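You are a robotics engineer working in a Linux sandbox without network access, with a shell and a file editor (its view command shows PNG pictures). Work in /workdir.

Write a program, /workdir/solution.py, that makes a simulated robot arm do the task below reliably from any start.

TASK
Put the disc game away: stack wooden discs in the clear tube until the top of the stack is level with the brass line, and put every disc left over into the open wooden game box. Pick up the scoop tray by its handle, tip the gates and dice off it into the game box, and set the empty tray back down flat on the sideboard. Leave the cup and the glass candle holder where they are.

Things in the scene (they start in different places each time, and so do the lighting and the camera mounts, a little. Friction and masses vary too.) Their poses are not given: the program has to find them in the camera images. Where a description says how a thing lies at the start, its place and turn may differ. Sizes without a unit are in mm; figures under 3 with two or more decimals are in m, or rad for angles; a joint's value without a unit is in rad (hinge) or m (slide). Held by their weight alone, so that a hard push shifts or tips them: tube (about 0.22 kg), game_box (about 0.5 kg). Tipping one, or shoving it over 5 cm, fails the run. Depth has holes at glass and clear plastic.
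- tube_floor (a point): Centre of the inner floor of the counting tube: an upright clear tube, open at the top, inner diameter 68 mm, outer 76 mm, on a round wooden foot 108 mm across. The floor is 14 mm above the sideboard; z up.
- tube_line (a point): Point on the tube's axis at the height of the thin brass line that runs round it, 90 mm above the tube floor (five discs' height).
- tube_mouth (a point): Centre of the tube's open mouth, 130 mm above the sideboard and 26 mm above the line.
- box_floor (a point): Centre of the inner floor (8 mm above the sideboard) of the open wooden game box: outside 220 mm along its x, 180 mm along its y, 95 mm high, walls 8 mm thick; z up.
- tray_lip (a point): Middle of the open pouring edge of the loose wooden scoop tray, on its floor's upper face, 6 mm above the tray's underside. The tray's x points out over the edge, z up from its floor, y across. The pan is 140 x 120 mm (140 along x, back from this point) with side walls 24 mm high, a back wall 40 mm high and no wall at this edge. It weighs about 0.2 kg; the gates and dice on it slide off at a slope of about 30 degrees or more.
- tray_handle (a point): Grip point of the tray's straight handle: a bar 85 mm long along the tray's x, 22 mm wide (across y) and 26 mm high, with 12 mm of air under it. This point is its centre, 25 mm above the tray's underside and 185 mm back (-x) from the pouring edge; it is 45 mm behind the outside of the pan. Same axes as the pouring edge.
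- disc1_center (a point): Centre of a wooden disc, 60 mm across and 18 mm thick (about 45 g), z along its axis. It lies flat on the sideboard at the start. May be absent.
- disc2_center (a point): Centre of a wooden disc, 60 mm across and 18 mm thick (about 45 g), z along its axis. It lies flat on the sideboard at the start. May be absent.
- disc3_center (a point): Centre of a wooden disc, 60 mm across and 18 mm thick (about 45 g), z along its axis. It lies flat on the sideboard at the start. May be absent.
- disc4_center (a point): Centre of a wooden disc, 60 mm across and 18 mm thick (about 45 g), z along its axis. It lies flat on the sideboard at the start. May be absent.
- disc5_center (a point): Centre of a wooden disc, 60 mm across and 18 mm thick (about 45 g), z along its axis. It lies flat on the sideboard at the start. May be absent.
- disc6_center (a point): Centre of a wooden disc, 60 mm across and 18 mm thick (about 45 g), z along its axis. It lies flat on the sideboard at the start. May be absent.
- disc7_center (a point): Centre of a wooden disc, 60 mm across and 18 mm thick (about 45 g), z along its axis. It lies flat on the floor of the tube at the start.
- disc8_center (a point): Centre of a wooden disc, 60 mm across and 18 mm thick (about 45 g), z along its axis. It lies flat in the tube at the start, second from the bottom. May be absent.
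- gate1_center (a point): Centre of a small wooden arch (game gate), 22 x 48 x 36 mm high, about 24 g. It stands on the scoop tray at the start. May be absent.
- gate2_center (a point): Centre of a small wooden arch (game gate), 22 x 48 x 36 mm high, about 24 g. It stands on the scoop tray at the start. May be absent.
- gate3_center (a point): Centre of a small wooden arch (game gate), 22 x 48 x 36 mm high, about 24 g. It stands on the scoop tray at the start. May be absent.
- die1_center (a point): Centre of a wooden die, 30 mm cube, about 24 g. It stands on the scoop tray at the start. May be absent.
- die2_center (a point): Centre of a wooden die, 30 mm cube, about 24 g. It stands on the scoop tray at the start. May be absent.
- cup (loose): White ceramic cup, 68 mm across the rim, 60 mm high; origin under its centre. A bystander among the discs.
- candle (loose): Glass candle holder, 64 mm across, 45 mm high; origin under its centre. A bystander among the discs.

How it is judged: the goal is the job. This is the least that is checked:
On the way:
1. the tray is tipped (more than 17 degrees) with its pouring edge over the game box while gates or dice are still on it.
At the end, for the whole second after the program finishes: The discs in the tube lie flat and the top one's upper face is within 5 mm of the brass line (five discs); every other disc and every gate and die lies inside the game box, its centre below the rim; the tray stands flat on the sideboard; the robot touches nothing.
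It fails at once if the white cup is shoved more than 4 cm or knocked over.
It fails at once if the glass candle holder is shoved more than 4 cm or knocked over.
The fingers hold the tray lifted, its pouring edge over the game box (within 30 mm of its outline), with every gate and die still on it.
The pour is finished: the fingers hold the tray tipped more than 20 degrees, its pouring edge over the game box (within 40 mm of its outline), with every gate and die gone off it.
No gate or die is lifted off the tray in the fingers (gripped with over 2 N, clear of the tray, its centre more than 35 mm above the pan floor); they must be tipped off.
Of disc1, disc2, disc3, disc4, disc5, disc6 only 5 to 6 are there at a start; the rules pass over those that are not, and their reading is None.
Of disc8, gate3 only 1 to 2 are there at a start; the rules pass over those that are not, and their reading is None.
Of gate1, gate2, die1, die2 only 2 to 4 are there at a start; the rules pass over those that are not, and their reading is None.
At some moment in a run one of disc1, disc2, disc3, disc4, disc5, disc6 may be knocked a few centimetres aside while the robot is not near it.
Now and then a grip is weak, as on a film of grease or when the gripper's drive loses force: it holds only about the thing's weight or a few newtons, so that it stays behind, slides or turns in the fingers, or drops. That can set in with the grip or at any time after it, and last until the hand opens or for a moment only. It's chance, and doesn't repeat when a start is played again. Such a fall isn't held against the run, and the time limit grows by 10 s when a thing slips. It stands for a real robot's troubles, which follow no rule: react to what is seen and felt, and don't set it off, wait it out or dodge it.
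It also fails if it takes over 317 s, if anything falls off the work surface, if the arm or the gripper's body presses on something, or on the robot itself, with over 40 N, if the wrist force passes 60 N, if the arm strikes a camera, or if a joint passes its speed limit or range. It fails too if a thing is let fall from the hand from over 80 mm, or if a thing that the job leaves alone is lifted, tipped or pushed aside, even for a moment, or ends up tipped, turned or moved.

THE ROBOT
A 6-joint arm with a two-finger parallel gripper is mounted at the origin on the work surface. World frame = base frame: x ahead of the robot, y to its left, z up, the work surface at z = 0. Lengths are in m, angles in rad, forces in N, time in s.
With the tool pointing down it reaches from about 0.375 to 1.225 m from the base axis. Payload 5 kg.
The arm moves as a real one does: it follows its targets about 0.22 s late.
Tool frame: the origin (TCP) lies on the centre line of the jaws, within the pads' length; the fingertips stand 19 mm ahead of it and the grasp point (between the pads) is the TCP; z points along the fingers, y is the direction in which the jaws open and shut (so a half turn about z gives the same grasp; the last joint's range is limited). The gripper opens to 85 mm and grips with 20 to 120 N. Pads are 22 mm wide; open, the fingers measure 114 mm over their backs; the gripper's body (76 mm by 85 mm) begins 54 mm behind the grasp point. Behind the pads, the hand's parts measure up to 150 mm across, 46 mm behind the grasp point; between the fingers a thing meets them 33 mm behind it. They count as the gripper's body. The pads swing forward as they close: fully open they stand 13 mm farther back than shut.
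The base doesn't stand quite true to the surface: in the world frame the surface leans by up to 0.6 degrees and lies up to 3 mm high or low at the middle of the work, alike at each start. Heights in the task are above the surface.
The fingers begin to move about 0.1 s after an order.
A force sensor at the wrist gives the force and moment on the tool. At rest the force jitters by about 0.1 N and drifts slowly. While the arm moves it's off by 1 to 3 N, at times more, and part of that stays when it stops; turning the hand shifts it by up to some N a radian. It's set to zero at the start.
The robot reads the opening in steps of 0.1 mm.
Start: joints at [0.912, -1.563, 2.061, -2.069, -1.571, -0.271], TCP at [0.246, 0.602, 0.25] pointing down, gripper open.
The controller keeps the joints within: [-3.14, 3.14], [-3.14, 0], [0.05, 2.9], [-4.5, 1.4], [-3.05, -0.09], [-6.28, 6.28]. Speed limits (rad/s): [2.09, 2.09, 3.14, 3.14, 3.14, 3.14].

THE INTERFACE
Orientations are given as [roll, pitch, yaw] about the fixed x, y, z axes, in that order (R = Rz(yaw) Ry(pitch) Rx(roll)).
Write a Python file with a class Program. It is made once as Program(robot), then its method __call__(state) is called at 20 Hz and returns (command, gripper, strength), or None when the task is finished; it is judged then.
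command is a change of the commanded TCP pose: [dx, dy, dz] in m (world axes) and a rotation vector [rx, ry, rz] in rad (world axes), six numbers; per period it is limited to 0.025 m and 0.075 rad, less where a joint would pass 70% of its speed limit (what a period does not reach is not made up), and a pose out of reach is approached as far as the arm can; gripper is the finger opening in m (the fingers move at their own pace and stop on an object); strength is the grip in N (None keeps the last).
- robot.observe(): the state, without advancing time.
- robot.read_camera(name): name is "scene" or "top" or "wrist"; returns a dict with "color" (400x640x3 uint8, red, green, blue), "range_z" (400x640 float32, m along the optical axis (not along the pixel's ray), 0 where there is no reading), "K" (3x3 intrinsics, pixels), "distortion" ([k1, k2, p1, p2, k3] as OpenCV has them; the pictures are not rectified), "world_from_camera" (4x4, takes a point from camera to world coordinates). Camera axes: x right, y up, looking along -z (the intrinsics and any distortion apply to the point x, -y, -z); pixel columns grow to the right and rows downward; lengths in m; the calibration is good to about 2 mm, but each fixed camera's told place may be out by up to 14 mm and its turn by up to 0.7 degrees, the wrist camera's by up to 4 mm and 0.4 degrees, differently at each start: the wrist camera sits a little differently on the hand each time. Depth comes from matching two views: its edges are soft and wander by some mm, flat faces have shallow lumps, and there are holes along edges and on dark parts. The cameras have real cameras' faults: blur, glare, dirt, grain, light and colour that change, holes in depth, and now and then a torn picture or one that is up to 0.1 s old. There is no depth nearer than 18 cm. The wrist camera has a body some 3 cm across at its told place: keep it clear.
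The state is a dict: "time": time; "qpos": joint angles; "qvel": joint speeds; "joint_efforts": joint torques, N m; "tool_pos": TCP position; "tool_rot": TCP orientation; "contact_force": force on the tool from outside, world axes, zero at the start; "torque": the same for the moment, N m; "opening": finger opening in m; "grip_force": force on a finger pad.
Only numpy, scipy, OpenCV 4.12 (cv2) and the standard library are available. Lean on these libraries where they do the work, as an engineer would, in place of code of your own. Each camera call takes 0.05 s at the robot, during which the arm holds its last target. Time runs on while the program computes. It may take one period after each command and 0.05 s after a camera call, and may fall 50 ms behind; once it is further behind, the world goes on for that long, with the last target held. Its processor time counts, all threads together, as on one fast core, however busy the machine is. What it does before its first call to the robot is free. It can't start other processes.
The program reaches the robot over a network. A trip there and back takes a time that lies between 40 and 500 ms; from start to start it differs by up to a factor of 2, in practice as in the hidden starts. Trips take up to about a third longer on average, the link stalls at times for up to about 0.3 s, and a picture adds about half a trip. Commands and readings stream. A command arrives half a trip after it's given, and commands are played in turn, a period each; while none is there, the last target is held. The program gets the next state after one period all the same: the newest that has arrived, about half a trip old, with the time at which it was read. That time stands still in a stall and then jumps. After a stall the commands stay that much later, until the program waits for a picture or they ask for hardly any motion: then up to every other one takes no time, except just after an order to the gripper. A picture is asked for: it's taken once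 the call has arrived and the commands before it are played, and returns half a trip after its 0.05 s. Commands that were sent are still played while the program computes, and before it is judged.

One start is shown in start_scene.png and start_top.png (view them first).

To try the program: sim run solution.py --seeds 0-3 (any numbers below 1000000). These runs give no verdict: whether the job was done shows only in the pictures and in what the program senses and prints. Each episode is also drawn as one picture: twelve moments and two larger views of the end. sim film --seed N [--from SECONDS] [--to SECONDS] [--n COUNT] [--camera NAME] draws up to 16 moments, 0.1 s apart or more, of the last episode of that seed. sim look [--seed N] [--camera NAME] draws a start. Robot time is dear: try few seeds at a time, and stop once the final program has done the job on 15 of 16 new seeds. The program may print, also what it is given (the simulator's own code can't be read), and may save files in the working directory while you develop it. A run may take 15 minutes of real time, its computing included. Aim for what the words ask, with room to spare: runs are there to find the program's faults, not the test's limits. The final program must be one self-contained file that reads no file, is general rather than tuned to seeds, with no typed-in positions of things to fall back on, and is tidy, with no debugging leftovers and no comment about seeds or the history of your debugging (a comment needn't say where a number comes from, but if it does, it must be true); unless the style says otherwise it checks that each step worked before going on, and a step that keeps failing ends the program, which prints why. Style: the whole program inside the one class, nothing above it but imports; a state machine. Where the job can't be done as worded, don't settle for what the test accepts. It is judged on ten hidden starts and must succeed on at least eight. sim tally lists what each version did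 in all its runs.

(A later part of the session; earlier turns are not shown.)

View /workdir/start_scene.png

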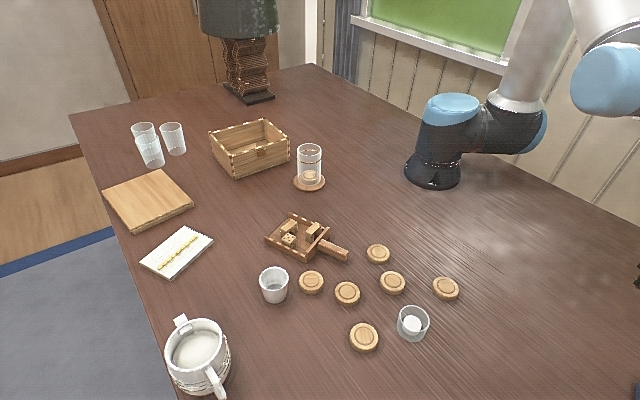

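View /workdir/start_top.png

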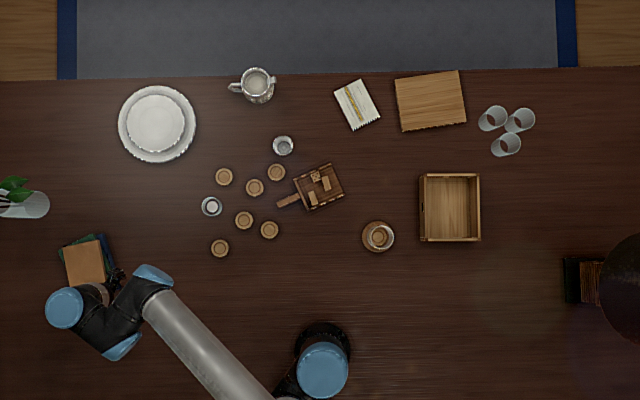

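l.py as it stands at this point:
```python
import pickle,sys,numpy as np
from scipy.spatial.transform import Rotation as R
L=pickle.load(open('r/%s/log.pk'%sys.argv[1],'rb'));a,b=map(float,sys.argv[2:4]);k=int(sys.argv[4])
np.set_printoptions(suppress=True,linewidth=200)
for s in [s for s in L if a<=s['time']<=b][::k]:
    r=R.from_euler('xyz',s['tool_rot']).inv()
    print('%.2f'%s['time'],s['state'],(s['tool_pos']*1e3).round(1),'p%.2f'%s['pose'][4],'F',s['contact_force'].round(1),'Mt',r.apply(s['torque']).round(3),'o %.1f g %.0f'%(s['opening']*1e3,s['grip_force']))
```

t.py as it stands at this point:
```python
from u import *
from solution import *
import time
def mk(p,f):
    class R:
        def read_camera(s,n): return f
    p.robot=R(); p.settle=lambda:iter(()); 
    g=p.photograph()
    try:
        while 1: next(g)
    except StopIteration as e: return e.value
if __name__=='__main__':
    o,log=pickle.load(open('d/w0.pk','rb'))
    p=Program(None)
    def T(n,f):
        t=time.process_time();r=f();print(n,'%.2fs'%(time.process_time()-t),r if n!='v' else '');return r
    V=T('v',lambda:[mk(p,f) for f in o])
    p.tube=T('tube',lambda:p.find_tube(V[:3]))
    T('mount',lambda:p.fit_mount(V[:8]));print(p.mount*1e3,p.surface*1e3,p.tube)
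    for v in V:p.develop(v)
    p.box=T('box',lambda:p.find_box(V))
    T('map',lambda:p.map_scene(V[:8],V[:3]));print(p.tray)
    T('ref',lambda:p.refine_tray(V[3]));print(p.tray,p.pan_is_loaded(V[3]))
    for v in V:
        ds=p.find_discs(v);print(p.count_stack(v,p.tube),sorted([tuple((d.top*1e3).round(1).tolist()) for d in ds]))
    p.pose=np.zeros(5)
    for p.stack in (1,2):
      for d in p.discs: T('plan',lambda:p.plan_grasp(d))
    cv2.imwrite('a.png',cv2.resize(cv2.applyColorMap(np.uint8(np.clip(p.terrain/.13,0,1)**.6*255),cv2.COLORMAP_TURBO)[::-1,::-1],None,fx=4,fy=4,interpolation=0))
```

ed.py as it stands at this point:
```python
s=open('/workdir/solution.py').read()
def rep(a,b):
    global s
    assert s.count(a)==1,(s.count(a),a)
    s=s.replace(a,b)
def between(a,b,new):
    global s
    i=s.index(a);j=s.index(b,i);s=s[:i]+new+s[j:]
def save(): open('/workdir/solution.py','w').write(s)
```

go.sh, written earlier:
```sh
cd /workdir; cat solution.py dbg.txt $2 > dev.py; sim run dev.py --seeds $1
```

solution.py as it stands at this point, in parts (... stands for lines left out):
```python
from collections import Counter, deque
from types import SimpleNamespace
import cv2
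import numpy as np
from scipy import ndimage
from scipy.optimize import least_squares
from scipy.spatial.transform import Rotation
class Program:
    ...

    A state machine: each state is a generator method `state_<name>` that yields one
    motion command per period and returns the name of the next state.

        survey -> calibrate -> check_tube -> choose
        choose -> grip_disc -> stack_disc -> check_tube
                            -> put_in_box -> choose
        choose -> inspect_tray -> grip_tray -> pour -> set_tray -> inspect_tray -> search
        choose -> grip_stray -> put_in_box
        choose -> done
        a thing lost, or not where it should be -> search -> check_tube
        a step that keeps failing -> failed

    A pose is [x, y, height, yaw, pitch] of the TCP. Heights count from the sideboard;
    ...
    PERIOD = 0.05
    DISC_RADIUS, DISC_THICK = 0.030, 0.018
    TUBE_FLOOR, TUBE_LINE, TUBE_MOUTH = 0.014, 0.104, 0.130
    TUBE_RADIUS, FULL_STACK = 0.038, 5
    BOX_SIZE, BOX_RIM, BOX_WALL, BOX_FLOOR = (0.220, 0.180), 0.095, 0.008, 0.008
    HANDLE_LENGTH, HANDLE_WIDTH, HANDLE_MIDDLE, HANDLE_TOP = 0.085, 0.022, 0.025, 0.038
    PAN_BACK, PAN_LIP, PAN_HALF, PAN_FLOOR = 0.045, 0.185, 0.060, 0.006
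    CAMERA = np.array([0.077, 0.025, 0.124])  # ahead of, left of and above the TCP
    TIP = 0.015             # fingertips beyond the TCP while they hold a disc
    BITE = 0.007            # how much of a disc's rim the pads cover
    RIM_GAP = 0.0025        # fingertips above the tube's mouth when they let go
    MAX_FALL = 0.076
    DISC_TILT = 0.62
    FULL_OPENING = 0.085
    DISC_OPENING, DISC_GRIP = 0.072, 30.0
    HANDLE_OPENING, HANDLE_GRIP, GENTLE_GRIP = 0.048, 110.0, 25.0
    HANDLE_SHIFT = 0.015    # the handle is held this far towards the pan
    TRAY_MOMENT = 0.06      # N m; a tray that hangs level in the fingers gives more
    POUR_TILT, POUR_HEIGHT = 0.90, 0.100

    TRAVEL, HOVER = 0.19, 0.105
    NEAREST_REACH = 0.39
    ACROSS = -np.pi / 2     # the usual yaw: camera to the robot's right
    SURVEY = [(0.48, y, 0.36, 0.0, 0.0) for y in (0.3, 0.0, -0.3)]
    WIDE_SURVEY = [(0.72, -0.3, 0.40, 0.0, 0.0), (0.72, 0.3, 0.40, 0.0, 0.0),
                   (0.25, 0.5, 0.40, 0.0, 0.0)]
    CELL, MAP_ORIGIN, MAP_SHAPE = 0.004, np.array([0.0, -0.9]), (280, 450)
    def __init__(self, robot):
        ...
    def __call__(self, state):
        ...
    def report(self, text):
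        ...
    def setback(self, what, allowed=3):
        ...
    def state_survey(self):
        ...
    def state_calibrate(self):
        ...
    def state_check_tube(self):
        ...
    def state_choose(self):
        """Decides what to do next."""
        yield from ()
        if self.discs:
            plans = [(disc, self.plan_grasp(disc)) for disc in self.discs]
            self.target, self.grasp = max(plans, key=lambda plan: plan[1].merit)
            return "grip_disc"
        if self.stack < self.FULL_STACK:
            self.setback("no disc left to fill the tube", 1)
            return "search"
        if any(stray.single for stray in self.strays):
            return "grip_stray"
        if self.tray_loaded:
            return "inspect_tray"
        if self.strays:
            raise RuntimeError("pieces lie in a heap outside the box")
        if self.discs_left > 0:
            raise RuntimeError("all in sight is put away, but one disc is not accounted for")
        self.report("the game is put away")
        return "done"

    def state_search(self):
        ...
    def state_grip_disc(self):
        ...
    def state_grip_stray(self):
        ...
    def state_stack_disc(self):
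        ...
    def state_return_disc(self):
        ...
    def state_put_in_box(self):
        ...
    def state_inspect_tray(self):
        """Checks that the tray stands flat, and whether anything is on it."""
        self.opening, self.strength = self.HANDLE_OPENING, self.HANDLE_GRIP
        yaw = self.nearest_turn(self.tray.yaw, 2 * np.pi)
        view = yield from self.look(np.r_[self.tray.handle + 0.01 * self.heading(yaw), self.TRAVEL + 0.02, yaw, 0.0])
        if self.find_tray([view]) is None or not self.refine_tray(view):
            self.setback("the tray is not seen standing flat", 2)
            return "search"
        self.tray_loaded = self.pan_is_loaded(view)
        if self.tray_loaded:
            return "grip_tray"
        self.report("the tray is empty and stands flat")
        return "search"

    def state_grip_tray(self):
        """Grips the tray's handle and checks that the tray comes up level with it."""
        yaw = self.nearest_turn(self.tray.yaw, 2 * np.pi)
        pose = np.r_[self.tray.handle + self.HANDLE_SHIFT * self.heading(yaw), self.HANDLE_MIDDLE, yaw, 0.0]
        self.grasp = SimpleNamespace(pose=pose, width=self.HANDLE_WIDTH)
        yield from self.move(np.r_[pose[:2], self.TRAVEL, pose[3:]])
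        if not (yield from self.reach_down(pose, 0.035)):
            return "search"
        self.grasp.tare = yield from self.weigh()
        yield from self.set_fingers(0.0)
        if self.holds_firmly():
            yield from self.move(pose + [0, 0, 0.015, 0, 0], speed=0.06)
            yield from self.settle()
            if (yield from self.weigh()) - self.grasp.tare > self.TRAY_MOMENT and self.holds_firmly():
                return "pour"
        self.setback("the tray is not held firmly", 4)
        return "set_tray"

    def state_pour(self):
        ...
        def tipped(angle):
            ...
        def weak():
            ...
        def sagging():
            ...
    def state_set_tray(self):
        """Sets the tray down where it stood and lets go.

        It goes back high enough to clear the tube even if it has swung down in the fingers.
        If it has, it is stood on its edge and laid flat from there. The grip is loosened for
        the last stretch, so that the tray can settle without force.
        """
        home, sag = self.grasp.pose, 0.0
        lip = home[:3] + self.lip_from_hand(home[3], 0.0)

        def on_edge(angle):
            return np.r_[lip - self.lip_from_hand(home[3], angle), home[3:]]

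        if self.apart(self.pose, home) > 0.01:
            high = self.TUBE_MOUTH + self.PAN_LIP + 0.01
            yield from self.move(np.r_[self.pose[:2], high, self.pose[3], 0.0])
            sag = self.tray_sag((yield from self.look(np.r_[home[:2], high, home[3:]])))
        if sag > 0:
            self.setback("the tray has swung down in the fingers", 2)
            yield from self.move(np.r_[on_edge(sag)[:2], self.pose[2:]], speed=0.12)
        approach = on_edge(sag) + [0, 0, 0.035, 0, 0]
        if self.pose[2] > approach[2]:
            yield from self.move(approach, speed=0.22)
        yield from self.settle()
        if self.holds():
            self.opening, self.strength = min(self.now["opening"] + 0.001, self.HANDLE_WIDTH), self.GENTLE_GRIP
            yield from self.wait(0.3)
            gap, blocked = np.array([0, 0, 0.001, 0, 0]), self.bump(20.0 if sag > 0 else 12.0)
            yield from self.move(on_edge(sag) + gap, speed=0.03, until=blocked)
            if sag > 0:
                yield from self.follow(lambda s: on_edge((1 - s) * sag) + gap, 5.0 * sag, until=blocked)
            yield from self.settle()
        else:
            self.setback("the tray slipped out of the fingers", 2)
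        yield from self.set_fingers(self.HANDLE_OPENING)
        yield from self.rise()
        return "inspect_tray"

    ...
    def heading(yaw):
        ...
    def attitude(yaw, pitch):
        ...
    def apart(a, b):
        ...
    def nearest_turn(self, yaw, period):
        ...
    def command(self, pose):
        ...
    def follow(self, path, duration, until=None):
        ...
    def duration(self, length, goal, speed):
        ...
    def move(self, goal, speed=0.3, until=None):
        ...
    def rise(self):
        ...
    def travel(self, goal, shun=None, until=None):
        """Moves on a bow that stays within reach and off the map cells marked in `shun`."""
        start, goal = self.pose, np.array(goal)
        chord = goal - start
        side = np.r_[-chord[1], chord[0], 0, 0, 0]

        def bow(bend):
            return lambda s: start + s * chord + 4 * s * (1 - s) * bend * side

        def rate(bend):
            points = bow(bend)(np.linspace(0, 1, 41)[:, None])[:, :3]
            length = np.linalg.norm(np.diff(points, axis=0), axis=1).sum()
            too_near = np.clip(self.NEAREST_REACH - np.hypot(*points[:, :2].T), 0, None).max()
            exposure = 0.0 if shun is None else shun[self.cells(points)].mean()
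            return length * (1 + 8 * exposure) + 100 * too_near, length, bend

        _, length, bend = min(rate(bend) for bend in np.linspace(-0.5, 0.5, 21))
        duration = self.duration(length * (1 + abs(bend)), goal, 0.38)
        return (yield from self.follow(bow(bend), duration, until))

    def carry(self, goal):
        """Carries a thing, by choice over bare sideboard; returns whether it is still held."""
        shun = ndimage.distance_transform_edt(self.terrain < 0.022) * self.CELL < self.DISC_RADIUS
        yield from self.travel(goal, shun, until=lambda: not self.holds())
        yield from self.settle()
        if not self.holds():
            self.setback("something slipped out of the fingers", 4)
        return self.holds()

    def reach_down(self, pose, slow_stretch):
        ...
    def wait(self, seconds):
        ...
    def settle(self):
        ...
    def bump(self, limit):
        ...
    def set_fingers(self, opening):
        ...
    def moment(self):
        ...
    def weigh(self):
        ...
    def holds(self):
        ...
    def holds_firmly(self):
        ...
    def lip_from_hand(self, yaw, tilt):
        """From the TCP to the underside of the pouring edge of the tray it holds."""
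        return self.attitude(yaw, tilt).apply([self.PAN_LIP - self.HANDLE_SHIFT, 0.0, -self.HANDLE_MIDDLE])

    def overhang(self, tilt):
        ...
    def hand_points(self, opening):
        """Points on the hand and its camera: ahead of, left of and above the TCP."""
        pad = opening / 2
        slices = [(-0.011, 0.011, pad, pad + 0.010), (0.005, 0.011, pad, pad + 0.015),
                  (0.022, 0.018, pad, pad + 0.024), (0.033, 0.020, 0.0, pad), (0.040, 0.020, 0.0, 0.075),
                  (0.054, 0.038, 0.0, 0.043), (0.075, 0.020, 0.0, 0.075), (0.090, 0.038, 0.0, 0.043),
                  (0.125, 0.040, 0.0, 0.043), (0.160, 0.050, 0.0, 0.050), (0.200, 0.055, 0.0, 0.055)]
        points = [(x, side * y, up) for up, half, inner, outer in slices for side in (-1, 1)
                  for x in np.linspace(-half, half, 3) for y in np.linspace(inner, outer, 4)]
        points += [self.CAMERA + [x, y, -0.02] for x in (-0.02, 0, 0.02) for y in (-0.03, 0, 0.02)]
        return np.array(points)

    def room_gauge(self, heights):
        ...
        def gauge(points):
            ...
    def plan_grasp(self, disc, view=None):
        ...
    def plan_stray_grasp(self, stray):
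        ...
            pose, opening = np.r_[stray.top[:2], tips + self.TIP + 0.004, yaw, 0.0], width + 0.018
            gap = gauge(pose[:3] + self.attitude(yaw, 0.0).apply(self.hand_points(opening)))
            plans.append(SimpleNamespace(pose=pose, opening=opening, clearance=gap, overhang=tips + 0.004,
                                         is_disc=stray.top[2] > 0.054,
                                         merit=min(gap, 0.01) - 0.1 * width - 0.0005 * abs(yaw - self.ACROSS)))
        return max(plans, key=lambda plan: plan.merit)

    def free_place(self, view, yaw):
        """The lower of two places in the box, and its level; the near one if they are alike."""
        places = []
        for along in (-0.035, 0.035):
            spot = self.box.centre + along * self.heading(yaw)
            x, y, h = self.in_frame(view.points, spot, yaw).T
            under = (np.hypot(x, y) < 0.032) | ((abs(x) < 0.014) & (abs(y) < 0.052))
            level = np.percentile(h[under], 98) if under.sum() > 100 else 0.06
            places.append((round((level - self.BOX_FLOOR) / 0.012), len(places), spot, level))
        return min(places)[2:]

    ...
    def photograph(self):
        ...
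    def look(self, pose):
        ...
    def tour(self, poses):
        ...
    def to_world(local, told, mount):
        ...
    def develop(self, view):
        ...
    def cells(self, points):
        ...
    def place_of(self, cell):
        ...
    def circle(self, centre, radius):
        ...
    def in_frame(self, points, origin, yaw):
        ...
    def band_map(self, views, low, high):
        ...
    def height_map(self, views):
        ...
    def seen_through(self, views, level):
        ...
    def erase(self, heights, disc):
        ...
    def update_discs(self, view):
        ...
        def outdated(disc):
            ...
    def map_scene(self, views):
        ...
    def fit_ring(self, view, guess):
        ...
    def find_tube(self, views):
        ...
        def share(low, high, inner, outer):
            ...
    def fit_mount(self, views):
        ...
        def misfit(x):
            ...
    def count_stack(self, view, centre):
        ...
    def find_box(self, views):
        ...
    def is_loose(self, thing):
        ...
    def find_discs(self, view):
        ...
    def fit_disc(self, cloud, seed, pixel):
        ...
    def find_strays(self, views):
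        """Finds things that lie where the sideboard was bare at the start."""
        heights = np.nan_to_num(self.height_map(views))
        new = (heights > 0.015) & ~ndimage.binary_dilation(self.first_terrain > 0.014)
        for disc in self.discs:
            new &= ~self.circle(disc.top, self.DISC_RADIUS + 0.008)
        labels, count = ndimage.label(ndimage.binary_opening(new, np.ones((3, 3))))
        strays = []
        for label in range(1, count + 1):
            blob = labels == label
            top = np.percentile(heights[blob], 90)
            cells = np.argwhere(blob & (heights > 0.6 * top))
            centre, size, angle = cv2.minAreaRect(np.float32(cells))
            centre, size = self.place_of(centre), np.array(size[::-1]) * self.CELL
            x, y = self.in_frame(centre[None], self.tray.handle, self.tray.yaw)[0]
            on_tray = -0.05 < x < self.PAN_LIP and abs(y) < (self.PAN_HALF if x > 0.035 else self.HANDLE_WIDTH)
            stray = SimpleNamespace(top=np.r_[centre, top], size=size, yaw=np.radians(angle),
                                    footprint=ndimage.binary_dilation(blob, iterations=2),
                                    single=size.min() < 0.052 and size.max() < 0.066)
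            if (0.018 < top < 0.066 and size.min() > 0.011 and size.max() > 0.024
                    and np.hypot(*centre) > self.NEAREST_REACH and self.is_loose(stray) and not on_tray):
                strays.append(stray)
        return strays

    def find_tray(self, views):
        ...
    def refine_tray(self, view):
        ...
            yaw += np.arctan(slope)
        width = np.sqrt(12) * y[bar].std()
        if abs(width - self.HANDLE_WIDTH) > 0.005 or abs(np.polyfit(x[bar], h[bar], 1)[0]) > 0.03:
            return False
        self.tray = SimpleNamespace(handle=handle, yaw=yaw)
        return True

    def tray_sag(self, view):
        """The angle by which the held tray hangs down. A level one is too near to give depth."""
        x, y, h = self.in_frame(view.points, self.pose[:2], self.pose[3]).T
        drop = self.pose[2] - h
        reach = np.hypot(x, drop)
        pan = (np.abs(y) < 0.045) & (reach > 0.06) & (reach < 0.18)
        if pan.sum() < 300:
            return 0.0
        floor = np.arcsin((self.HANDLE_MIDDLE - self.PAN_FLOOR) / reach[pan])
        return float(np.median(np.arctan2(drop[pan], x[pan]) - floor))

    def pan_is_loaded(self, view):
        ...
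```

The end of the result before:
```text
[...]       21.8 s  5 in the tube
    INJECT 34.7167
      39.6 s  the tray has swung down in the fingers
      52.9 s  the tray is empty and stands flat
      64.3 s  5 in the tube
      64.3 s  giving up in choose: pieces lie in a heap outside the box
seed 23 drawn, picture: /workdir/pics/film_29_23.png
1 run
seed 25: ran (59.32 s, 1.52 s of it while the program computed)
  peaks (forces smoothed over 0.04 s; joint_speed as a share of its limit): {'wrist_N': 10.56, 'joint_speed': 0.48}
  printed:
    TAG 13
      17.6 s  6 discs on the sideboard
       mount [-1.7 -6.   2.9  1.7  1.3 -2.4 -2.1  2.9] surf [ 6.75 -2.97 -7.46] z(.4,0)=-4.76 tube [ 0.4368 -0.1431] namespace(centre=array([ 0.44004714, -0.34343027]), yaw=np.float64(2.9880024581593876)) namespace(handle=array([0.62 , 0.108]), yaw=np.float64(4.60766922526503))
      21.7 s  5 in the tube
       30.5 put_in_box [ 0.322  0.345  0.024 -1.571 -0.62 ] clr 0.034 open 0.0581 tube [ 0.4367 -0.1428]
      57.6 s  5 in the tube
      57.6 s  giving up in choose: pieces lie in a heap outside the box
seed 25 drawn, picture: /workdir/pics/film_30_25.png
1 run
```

```bash
cd /workdir; python3 l.py 12 39 51 6; cat > t5.py <<'E'
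from t import *
import glob,sys
for tag in sys.argv[1:]:
    F=[pickle.load(open(f,'rb')) for f in sorted(glob.glob('r/%s/f*.pk'%tag))];F=[f for f in F if f['K'][0,0]<250]
    p=Program(None);l=F[-1];p.mount,p.surface,p.tube,p.box=l['mount'],l['surface'],l['tube'],l['box'];p.pose=np.zeros(5)
    p.first_terrain=F[7]['terrain']
    W=[mk(p,f) for f in F if f['state']=='search'];p.map_scene(W)
    print(tag,[d.top.round(3) for d in p.discs],[(s.top.round(3),s.size.round(3),s.single) for s in p.find_strays(W)])
E
OPENBLAS_NUM_THREADS=1 python3 t5.py 4 5 6 7 8 9 12 13
```

View /workdir/pics/film_29_23.png

View /workdir/pics/film_30_25.png

```text
39.00 set_tray [622.1  44.5 321.5] p0.00 F [-7.  -4.9 -0.9] Mt [ 0.111 -0.277  0.171] o 21.9 g 5
39.33 set_tray [624.4  57.7 321.4] p0.00 F [-8.6 -4.3 -2.2] Mt [ 0.042 -0.05   0.157] o 21.9 g 5
40.13 set_tray [624.5  58.2 321.4] p0.00 F [-8.7 -4.8 -1.7] Mt [ 0.054 -0.061  0.149] o 21.9 g 5
40.44 set_tray [624.5  58.  321.4] p0.00 F [-8.6 -4.3 -1.9] Mt [ 0.06  -0.088  0.157] o 21.9 g 5
40.74 set_tray [625.5  49.2 321.5] p0.00 F [-8.  -4.2 -1.9] Mt [ 0.064 -0.127  0.148] o 21.9 g 5
41.04 set_tray [628.6  23.5 321.6] p0.00 F [-8.5 -5.8 -2.4] Mt [ 0.056 -0.081  0.144] o 21.9 g 5
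41.31 set_tray [632.   -6.4 321.7] p0.00 F [-8.5 -5.9 -1.4] Mt [0.052 0.005 0.149] o 21.9 g 5
41.53 set_tray [634.5 -28.7 321.8] p0.00 F [-8.3 -5.4 -2.2] Mt [ 0.054 -0.027  0.152] o 21.9 g 5
41.94 set_tray [636.9 -50.3 321.5] p0.00 F [-8.3 -5.6 -1.6] Mt [ 0.062 -0.014  0.163] o 21.9 g 5
42.23 set_tray [637.4 -51.6 296.9] p0.00 F [-9.2 -3.7 -0.9] Mt [ 0.053 -0.048  0.157] o 21.9 g 5
42.53 set_tray [637.5 -51.7 239.6] p0.00 F [-7.  -6.7 -0.5] Mt [ 0.056 -0.063  0.155] o 21.9 g 5
42.82 set_tray [637.  -51.5 199.9] p0.00 F [-9.6 -4.6 -3.1] Mt [ 0.051 -0.055  0.159] o 21.9 g 5
43.14 set_tray [637.  -51.5 193.3] p0.00 F [-8.2 -4.8 -1.7] Mt [ 0.049 -0.06   0.174] o 21.9 g 5
43.42 set_tray [637.  -51.5 193.1] p0.00 F [-8.3 -4.6 -0.2] Mt [ 0.061 -0.023  0.152] o 22.0 g 0
43.74 set_tray [637.1 -51.5 193.2] p0.00 F [-8.4 -4.7 -0. ] Mt [ 0.125 -0.108  0.144] o 22.0 g 1
44.02 set_tray [637.2 -51.6 191.6] p0.00 F [-8.8 -3.9  1.8] Mt [ 0.086 -0.26   0.159] o 22.0 g 1
44.33 set_tray [637.2 -51.5 185.6] p0.00 F [-8.5 -4.6  0.8] Mt [ 0.097 -0.22   0.153] o 22.0 g 1
44.64 set_tray [637.2 -51.6 176.9] p0.00 F [-8.9 -4.6  0.1] Mt [ 0.045 -0.031  0.16 ] o 22.0 g 0
44.94 set_tray [637.1 -51.6 168.3] p0.00 F [-8.4 -5.1 -0. ] Mt [ 0.057 -0.019  0.159] o 22.0 g 0
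45.24 set_tray [637.1 -51.6 161.9] p0.00 F [-8.3 -5.2  0.4] Mt [ 0.061 -0.025  0.155] o 22.0 g 0
45.52 set_tray [637.1 -51.4 159.4] p0.00 F [-8.6 -4.9  0.4] Mt [ 0.058 -0.024  0.154] o 22.0 g 0
45.83 set_tray [636.9 -49.8 158.6] p0.00 F [-8.4 -4.8  0.1] Mt [ 0.058 -0.016  0.17 ] o 22.0 g 0
46.14 set_tray [636.4 -45.5 156.8] p0.00 F [-8.6 -5.5  0.3] Mt [ 0.043 -0.02   0.162] o 22.0 g 0
46.42 set_tray [635.8 -39.5 154.2] p0.00 F [-8.6 -4.7 -0.1] Mt [ 0.038 -0.014  0.184] o 22.0 g 0
46.72 set_tray [634.8 -31.1 150. ] p0.00 F [-8.1 -5.   0.3] Mt [ 0.052 -0.007  0.175] o 22.0 g 0
47.04 set_tray [633.6 -20.5 143.8] p0.00 F [-8.6 -5.2 -0. ] Mt [ 0.046 -0.013  0.163] o 22.0 g 0
47.33 set_tray [632.4 -10.1 136.7] p0.00 F [-8.3 -4.8  0.5] Mt [ 0.055 -0.01   0.157] o 22.0 g 0
47.62 set_tray [631.3   0.2 128.4] p0.00 F [-8.6 -5.   0.4] Mt [ 0.061 -0.008  0.162] o 22.0 g 0
47.94 set_tray [629.9  11.8 117.3] p0.00 F [-8.1 -4.9 -0.5] Mt [ 0.057 -0.008  0.16 ] o 22.0 g 0
48.22 set_tray [628.9  21.1 106.9] p0.00 F [-8.9 -5.4  1.7] Mt [ 0.034 -0.026  0.163] o 22.0 g 0
48.54 set_tray [627.8  30.8  93.6] p0.00 F [-7.9 -4.9  0.4] Mt [ 0.056 -0.013  0.176] o 22.0 g 0
48.83 set_tray [626.9  38.2  81.6] p0.00 F [-8.9 -4.3  1.1] Mt [ 0.037 -0.048  0.163] o 22.0 g 0
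49.12 set_tray [626.2  44.4  69.3] p0.00 F [-9.1 -4.5  0.8] Mt [ 0.056 -0.036  0.158] o 22.0 g 0
49.42 set_tray [625.6  49.3  57.2] p0.00 F [-8.5 -4.7 -0.1] Mt [ 0.051 -0.017  0.161] o 22.0 g 0
49.74 set_tray [625.8  53.1  46.1] p0.00 F [-7.3 -4.9  1.4] Mt [0.1   0.035 0.173] o 22.0 g 1
50.03 set_tray [625.1  55.5  36.9] p0.00 F [-8.4 -4.3  2.3] Mt [ 0.232 -0.154  0.121] o 22.0 g 2
50.18 set_tray [625.   55.9  35.3] p0.00 F [-8.5 -4.4  2.7] Mt [ 0.154 -0.173  0.141] o 22.0 g 2
50.62 set_tray [625.   56.   34.8] p0.00 F [-8.6 -4.3  2.6] Mt [ 0.1   -0.192  0.142] o 22.0 g 2
50.94 set_tray [624.9  56.   34.7] p0.00 F [-8.4 -4.8  0.1] Mt [ 0.046 -0.012  0.16 ] o 48.0 g 0
4 [] []
5 [] []
6 [] []
7 [] []
8 [] []
9 [] []
12 [array([0.544, 0.226, 0.018]), array([0.641, 0.187, 0.018]), array([0.425, 0.248, 0.019]), array([0.415, 0.081, 0.018]), array([0.56 , 0.339, 0.018]), array([0.461, 0.328, 0.018])] []
13 [array([0.599, 0.256, 0.019]), array([0.519, 0.336, 0.019]), array([0.401, 0.253, 0.018]), array([0.352, 0.422, 0.018]), array([0.442, 0.173, 0.018]), array([0.329, 0.312, 0.018])] []
```

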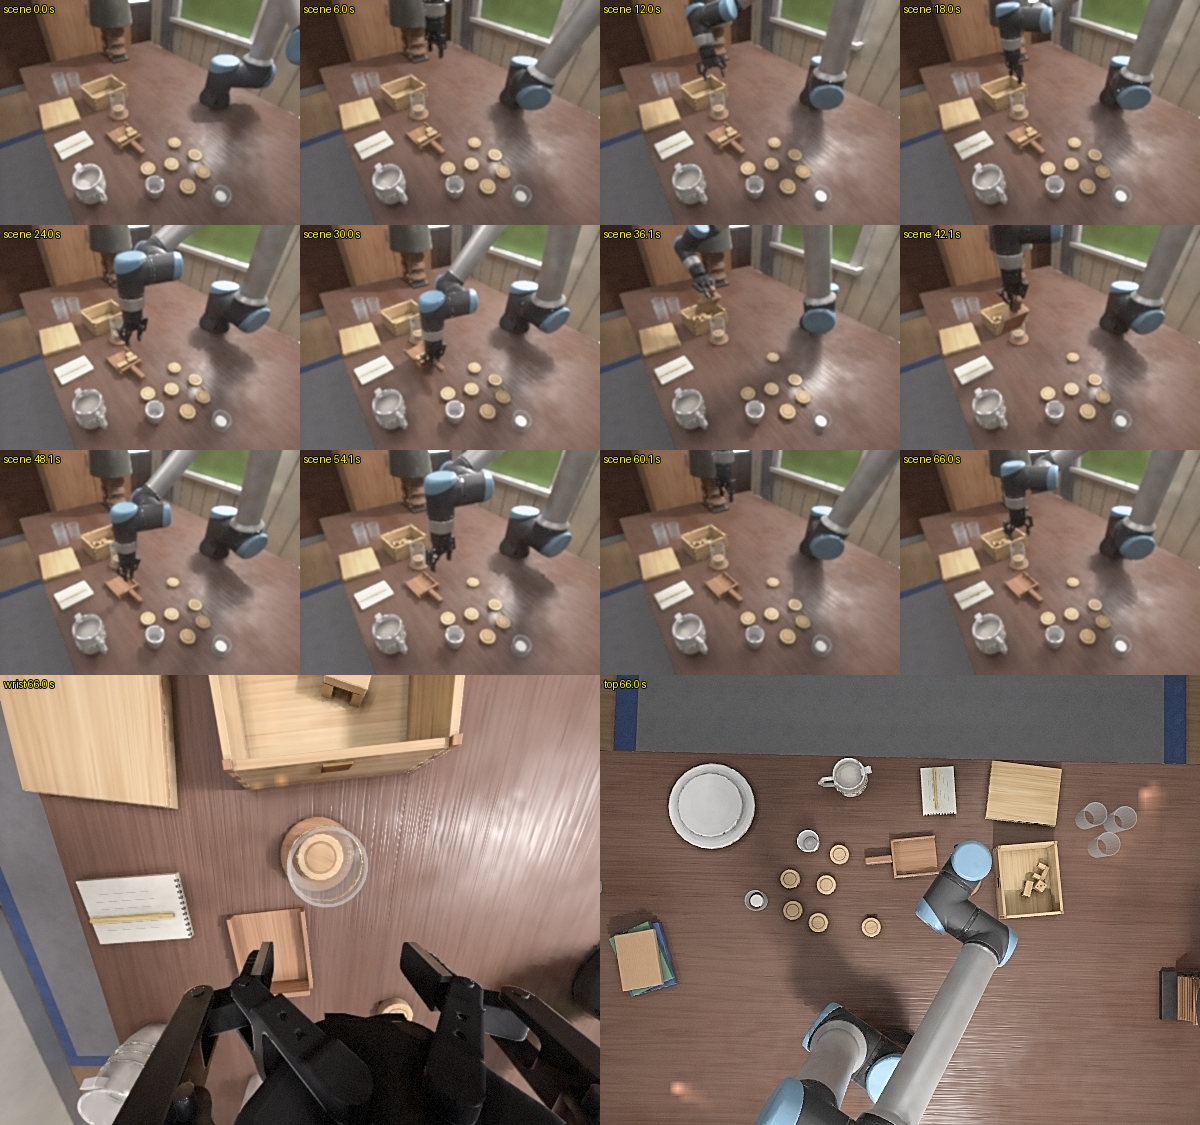

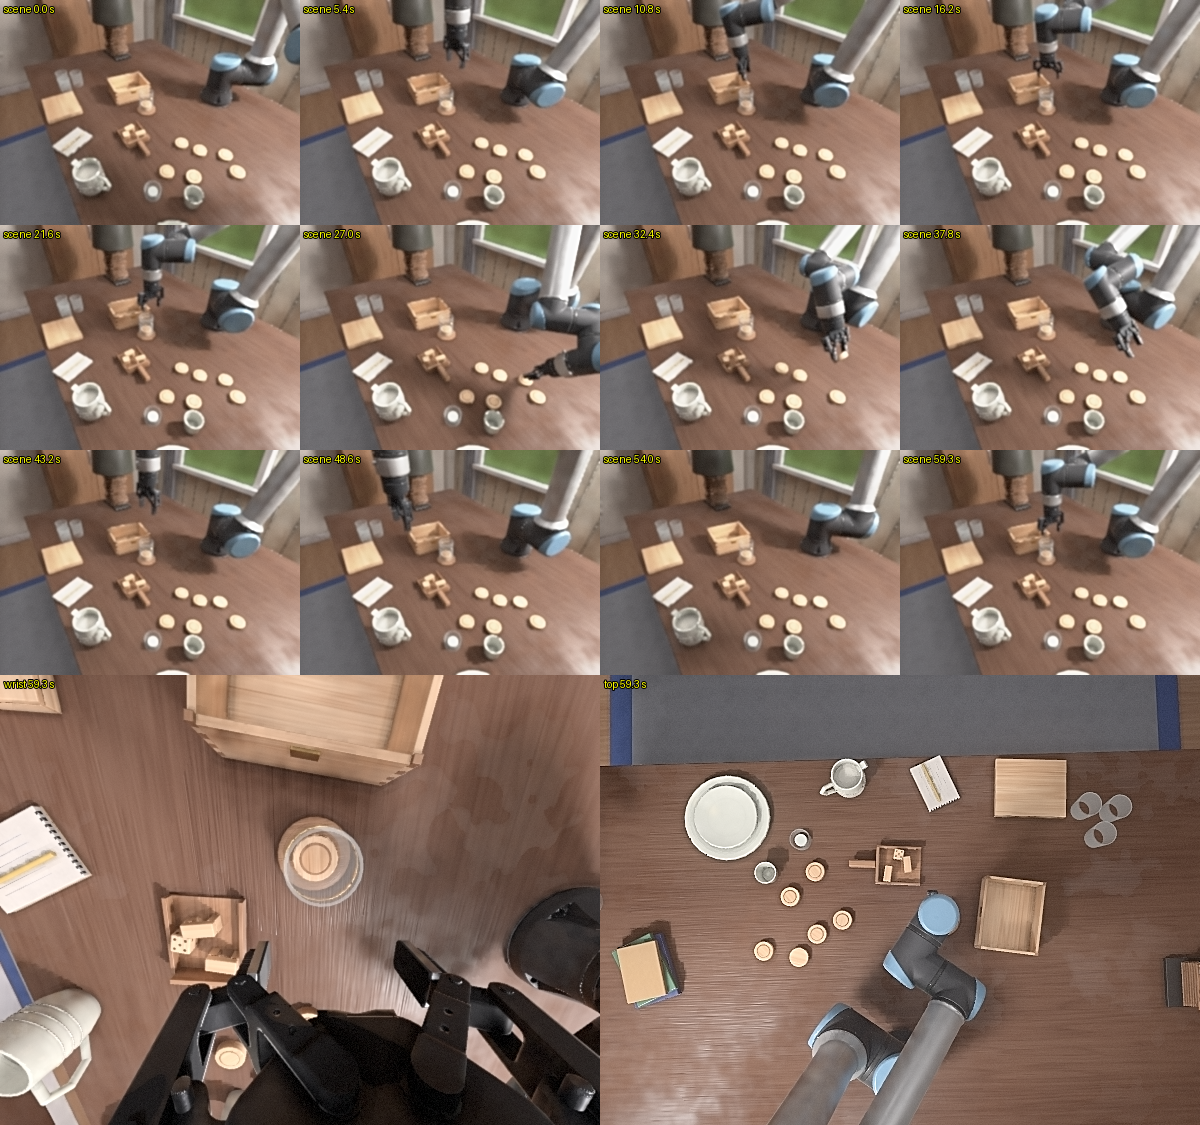

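```bash
cd /workdir; python3 - <<'E'
from ed import *
rep('''    HANDLE_OPENING, HANDLE_GRIP, GENTLE_GRIP = 0.048, 110.0, 25.0
    HANDLE_SHIFT = 0.015    # the handle is held this far towards the pan
''','''    HANDLE_OPENING, HANDLE_GRIP, GENTLE_GRIP = 0.038, 110.0, 25.0
''')
rep('''        yaw = self.nearest_turn(self.tray.yaw, 2 * np.pi)
        pose = np.r_[self.tray.handle + self.HANDLE_SHIFT * self.heading(yaw), self.HANDLE_MIDDLE, yaw, 0.0]
        self.grasp = SimpleNamespace(pose=pose, width=self.HANDLE_WIDTH)
        yield from self.move(np.r_[pose[:2], self.TRAVEL, pose[3:]])
        if not (yield from self.reach_down(pose, 0.035)):
''','''        self.grasp = self.plan_tray_grasp()
        pose = self.grasp.pose
        yield from self.move(np.r_[pose[:2], self.TRAVEL, pose[3:]])
        if not (yield from self.reach_down(pose, 0.035 if self.grasp.clearance > 0.005 else 0.13)):
''')
rep("self.PAN_LIP - self.HANDLE_SHIFT","self.PAN_LIP - self.grasp.shift")
rep("high = self.TUBE_MOUTH + self.PAN_LIP + 0.01","high = self.TUBE_MOUTH + self.PAN_LIP - self.grasp.shift + 0.025")
rep('''    def free_place''','''    def plan_tray_grasp(self):
        """Grips the handle near the pan, or farther back if the hand needs the room."""
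        heights = self.terrain.copy()
        grid = self.place_of(np.indices(self.MAP_SHAPE).reshape(2, -1).T)
        heights[self.on_tray(grid).reshape(self.MAP_SHAPE) & (heights < 0.055)] = 0.0
        gauge, yaw = self.room_gauge(heights), self.nearest_turn(self.tray.yaw, 2 * np.pi)
        hand, plans = self.attitude(yaw, 0.0).apply(self.hand_points(self.HANDLE_OPENING)), []
        for shift in (0.015, 0.022, 0.0, -0.015, -0.028):
            pose = np.r_[self.tray.handle + shift * self.heading(yaw), self.HANDLE_MIDDLE, yaw, 0.0]
            plans.append(SimpleNamespace(pose=pose, shift=shift, width=self.HANDLE_WIDTH,
                                         clearance=gauge(pose[:3] + hand)))
        return max(plans, key=lambda plan: min(plan.clearance, 0.008))

    def free_place''')
rep('''            x, y = self.in_frame(centre[None], self.tray.handle, self.tray.yaw)[0]
            on_tray = -0.05 < x < self.PAN_LIP and abs(y) < (self.PAN_HALF if x > 0.035 else self.HANDLE_WIDTH)
''','')
rep('''> self.NEAREST_REACH and self.is_loose(stray) and not on_tray):''','''> self.NEAREST_REACH
                    and self.is_loose(stray) and not self.on_tray(centre[None])[0]):''')
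rep('''    def tray_sag''','''    def on_tray(self, points):
        """Which points lie within the tray's outline, blurred edges included."""
        x, y = self.in_frame(points, self.tray.handle, self.tray.yaw).T
        half_width = np.where(x > self.PAN_BACK - 0.012, self.PAN_HALF, self.HANDLE_WIDTH / 2) + 0.012
        return (x > -self.HANDLE_LENGTH / 2 - 0.012) & (x < self.PAN_LIP) & (np.abs(y) < half_width)

    def tray_sag''')
rep("        pad = opening / 2\n","        pad, elbow = opening / 2, 0.064 + 0.011 * opening / self.FULL_OPENING\n")
rep("(0.040, 0.020, 0.0, 0.075)","(0.040, 0.020, 0.0, elbow)")
rep("(0.075, 0.020, 0.0, 0.075)","(0.075, 0.020, 0.0, elbow)")
rep("        slices = [(-0.011","        # Each slice: height, half its length, and from where to where it reaches sideways.\n        slices = [(-0.011")
rep('''            self.opening, self.strength = min(self.now["opening"] + 0.001, self.HANDLE_WIDTH), self.GENTLE_GRIP
            yield from self.wait(0.3)
''','''            if self.now["grip_force"] > 2 * self.GENTLE_GRIP:
                self.opening, self.strength = self.now["opening"] + 0.001, self.GENTLE_GRIP
                yield from self.wait(0.3)
''')
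rep('''        shun = ndimage.distance_transform_edt(self.terrain < 0.022) * self.CELL < self.DISC_RADIUS
''','''        shun = sum(weight * (ndimage.distance_transform_edt(self.terrain < height) * self.CELL < berth)
                   for weight, height, berth in ((8, 0.022, self.DISC_RADIUS), (80, 0.14, 0.08)))
''')
rep("(1 + 8 * exposure)","(1 + exposure)")
rep('''and off the map cells marked in `shun`."""''','''and off the map cells that `shun` makes costly."""''')
rep("(reach > 0.06) & (reach < 0.18)","(reach > 0.06) & (reach < self.PAN_LIP - self.grasp.shift)")
save()
E
sed -i 's/p\[4\]=.93/p[4]=.95/; s/\.062,p/.0405,p/' x3.txt
sed -i "s/if s.state in('stack_disc','put_in_box')/if s.state in('stack_disc','put_in_box','pour')/" dbg.txt
bash go.sh 25 x3.txt
cat > t6.py <<'E'
from t import *
import glob,sys
for tag in sys.argv[1:]:
    F=[pickle.load(open(f,'rb')) for f in sorted(glob.glob('r/%s/f*.pk'%tag))];F=[f for f in F if f['K'][0,0]<250]
    p=Program(None);l=F[-1];p.mount,p.surface=l['mount'],l['surface'];p.pose=np.zeros(5)
    V=[mk(p,f) for f in F[:7]];p.tube=p.find_tube(V[:3]);p.box=p.find_box(V);p.map_scene(V)
    p.refine_tray(mk(p,[f for f in F if f['state'] in('inspect_tray','grip_tray')][0]))
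    g=p.plan_tray_grasp();print(tag,g.shift,g.clearance,p.in_frame(p.tube[None],p.tray.handle,p.tray.yaw).round(3))
E
OPENBLAS_NUM_THREADS=1 python3 t6.py 0 1 2 3 4 5 6 7 8 9
```

```text
seed 25: ran (78.64 s, 1.69 s of it while the program computed)
  peaks (forces smoothed over 0.04 s; joint_speed as a share of its limit): {'wrist_N': 11.48, 'joint_speed': 0.6}
  printed:
    TAG 14
      17.6 s  6 discs on the sideboard
       mount [-1.7 -6.   2.9  1.7  1.3 -2.4 -2.1  2.9] surf [ 6.75 -2.97 -7.46] z(.4,0)=-4.76 tube [ 0.4368 -0.1431] namespace(centre=array([ 0.44004714, -0.34343027]), yaw=np.float64(2.9880024581593876)) namespace(handle=array([0.62 , 0.108]), yaw=np.float64(4.60766922526503))
      21.7 s  5 in the tube
       30.6 put_in_box [ 0.322  0.345  0.024 -1.571 -0.62 ] clr 0.034 open 0.0581 tube [ 0.4367 -0.1428]
      58.2 s  5 in the tube
      61.4 s  something lies outside the box
       68.1 put_in_box [ 0.322  0.358  0.049 -1.571  0.   ] clr 0.007 open 0.0575 tube [ 0.4366 -0.1429]
      77.0 s  one more in the box
      77.0 s  the game is put away
seed 25 drawn, picture: /workdir/pics/film_31_25.png
1 run
0 0.0 0.018000001 [[ 0.062 -0.247]]
1 0.0 0.0147876 [[ 0.183 -0.193]]
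2 0.015 0.029187601 [[-0.086 -0.073]]
3 0.0 0.0147876 [[ 0.244 -0.125]]
4 -0.015 0.0179876 [[ 0.181 -0.215]]
5 0.015 0.047537997 [[-0.071 -0.131]]
6 0.0 0.0107876 [[ 0.208 -0.182]]
7 0.0 0.014 [[ 0.273 -0.084]]
8 0.0 0.010000001 [[ 0.14  -0.231]]
9 0.0 0.0187876 [[ 0.256 -0.163]]
```

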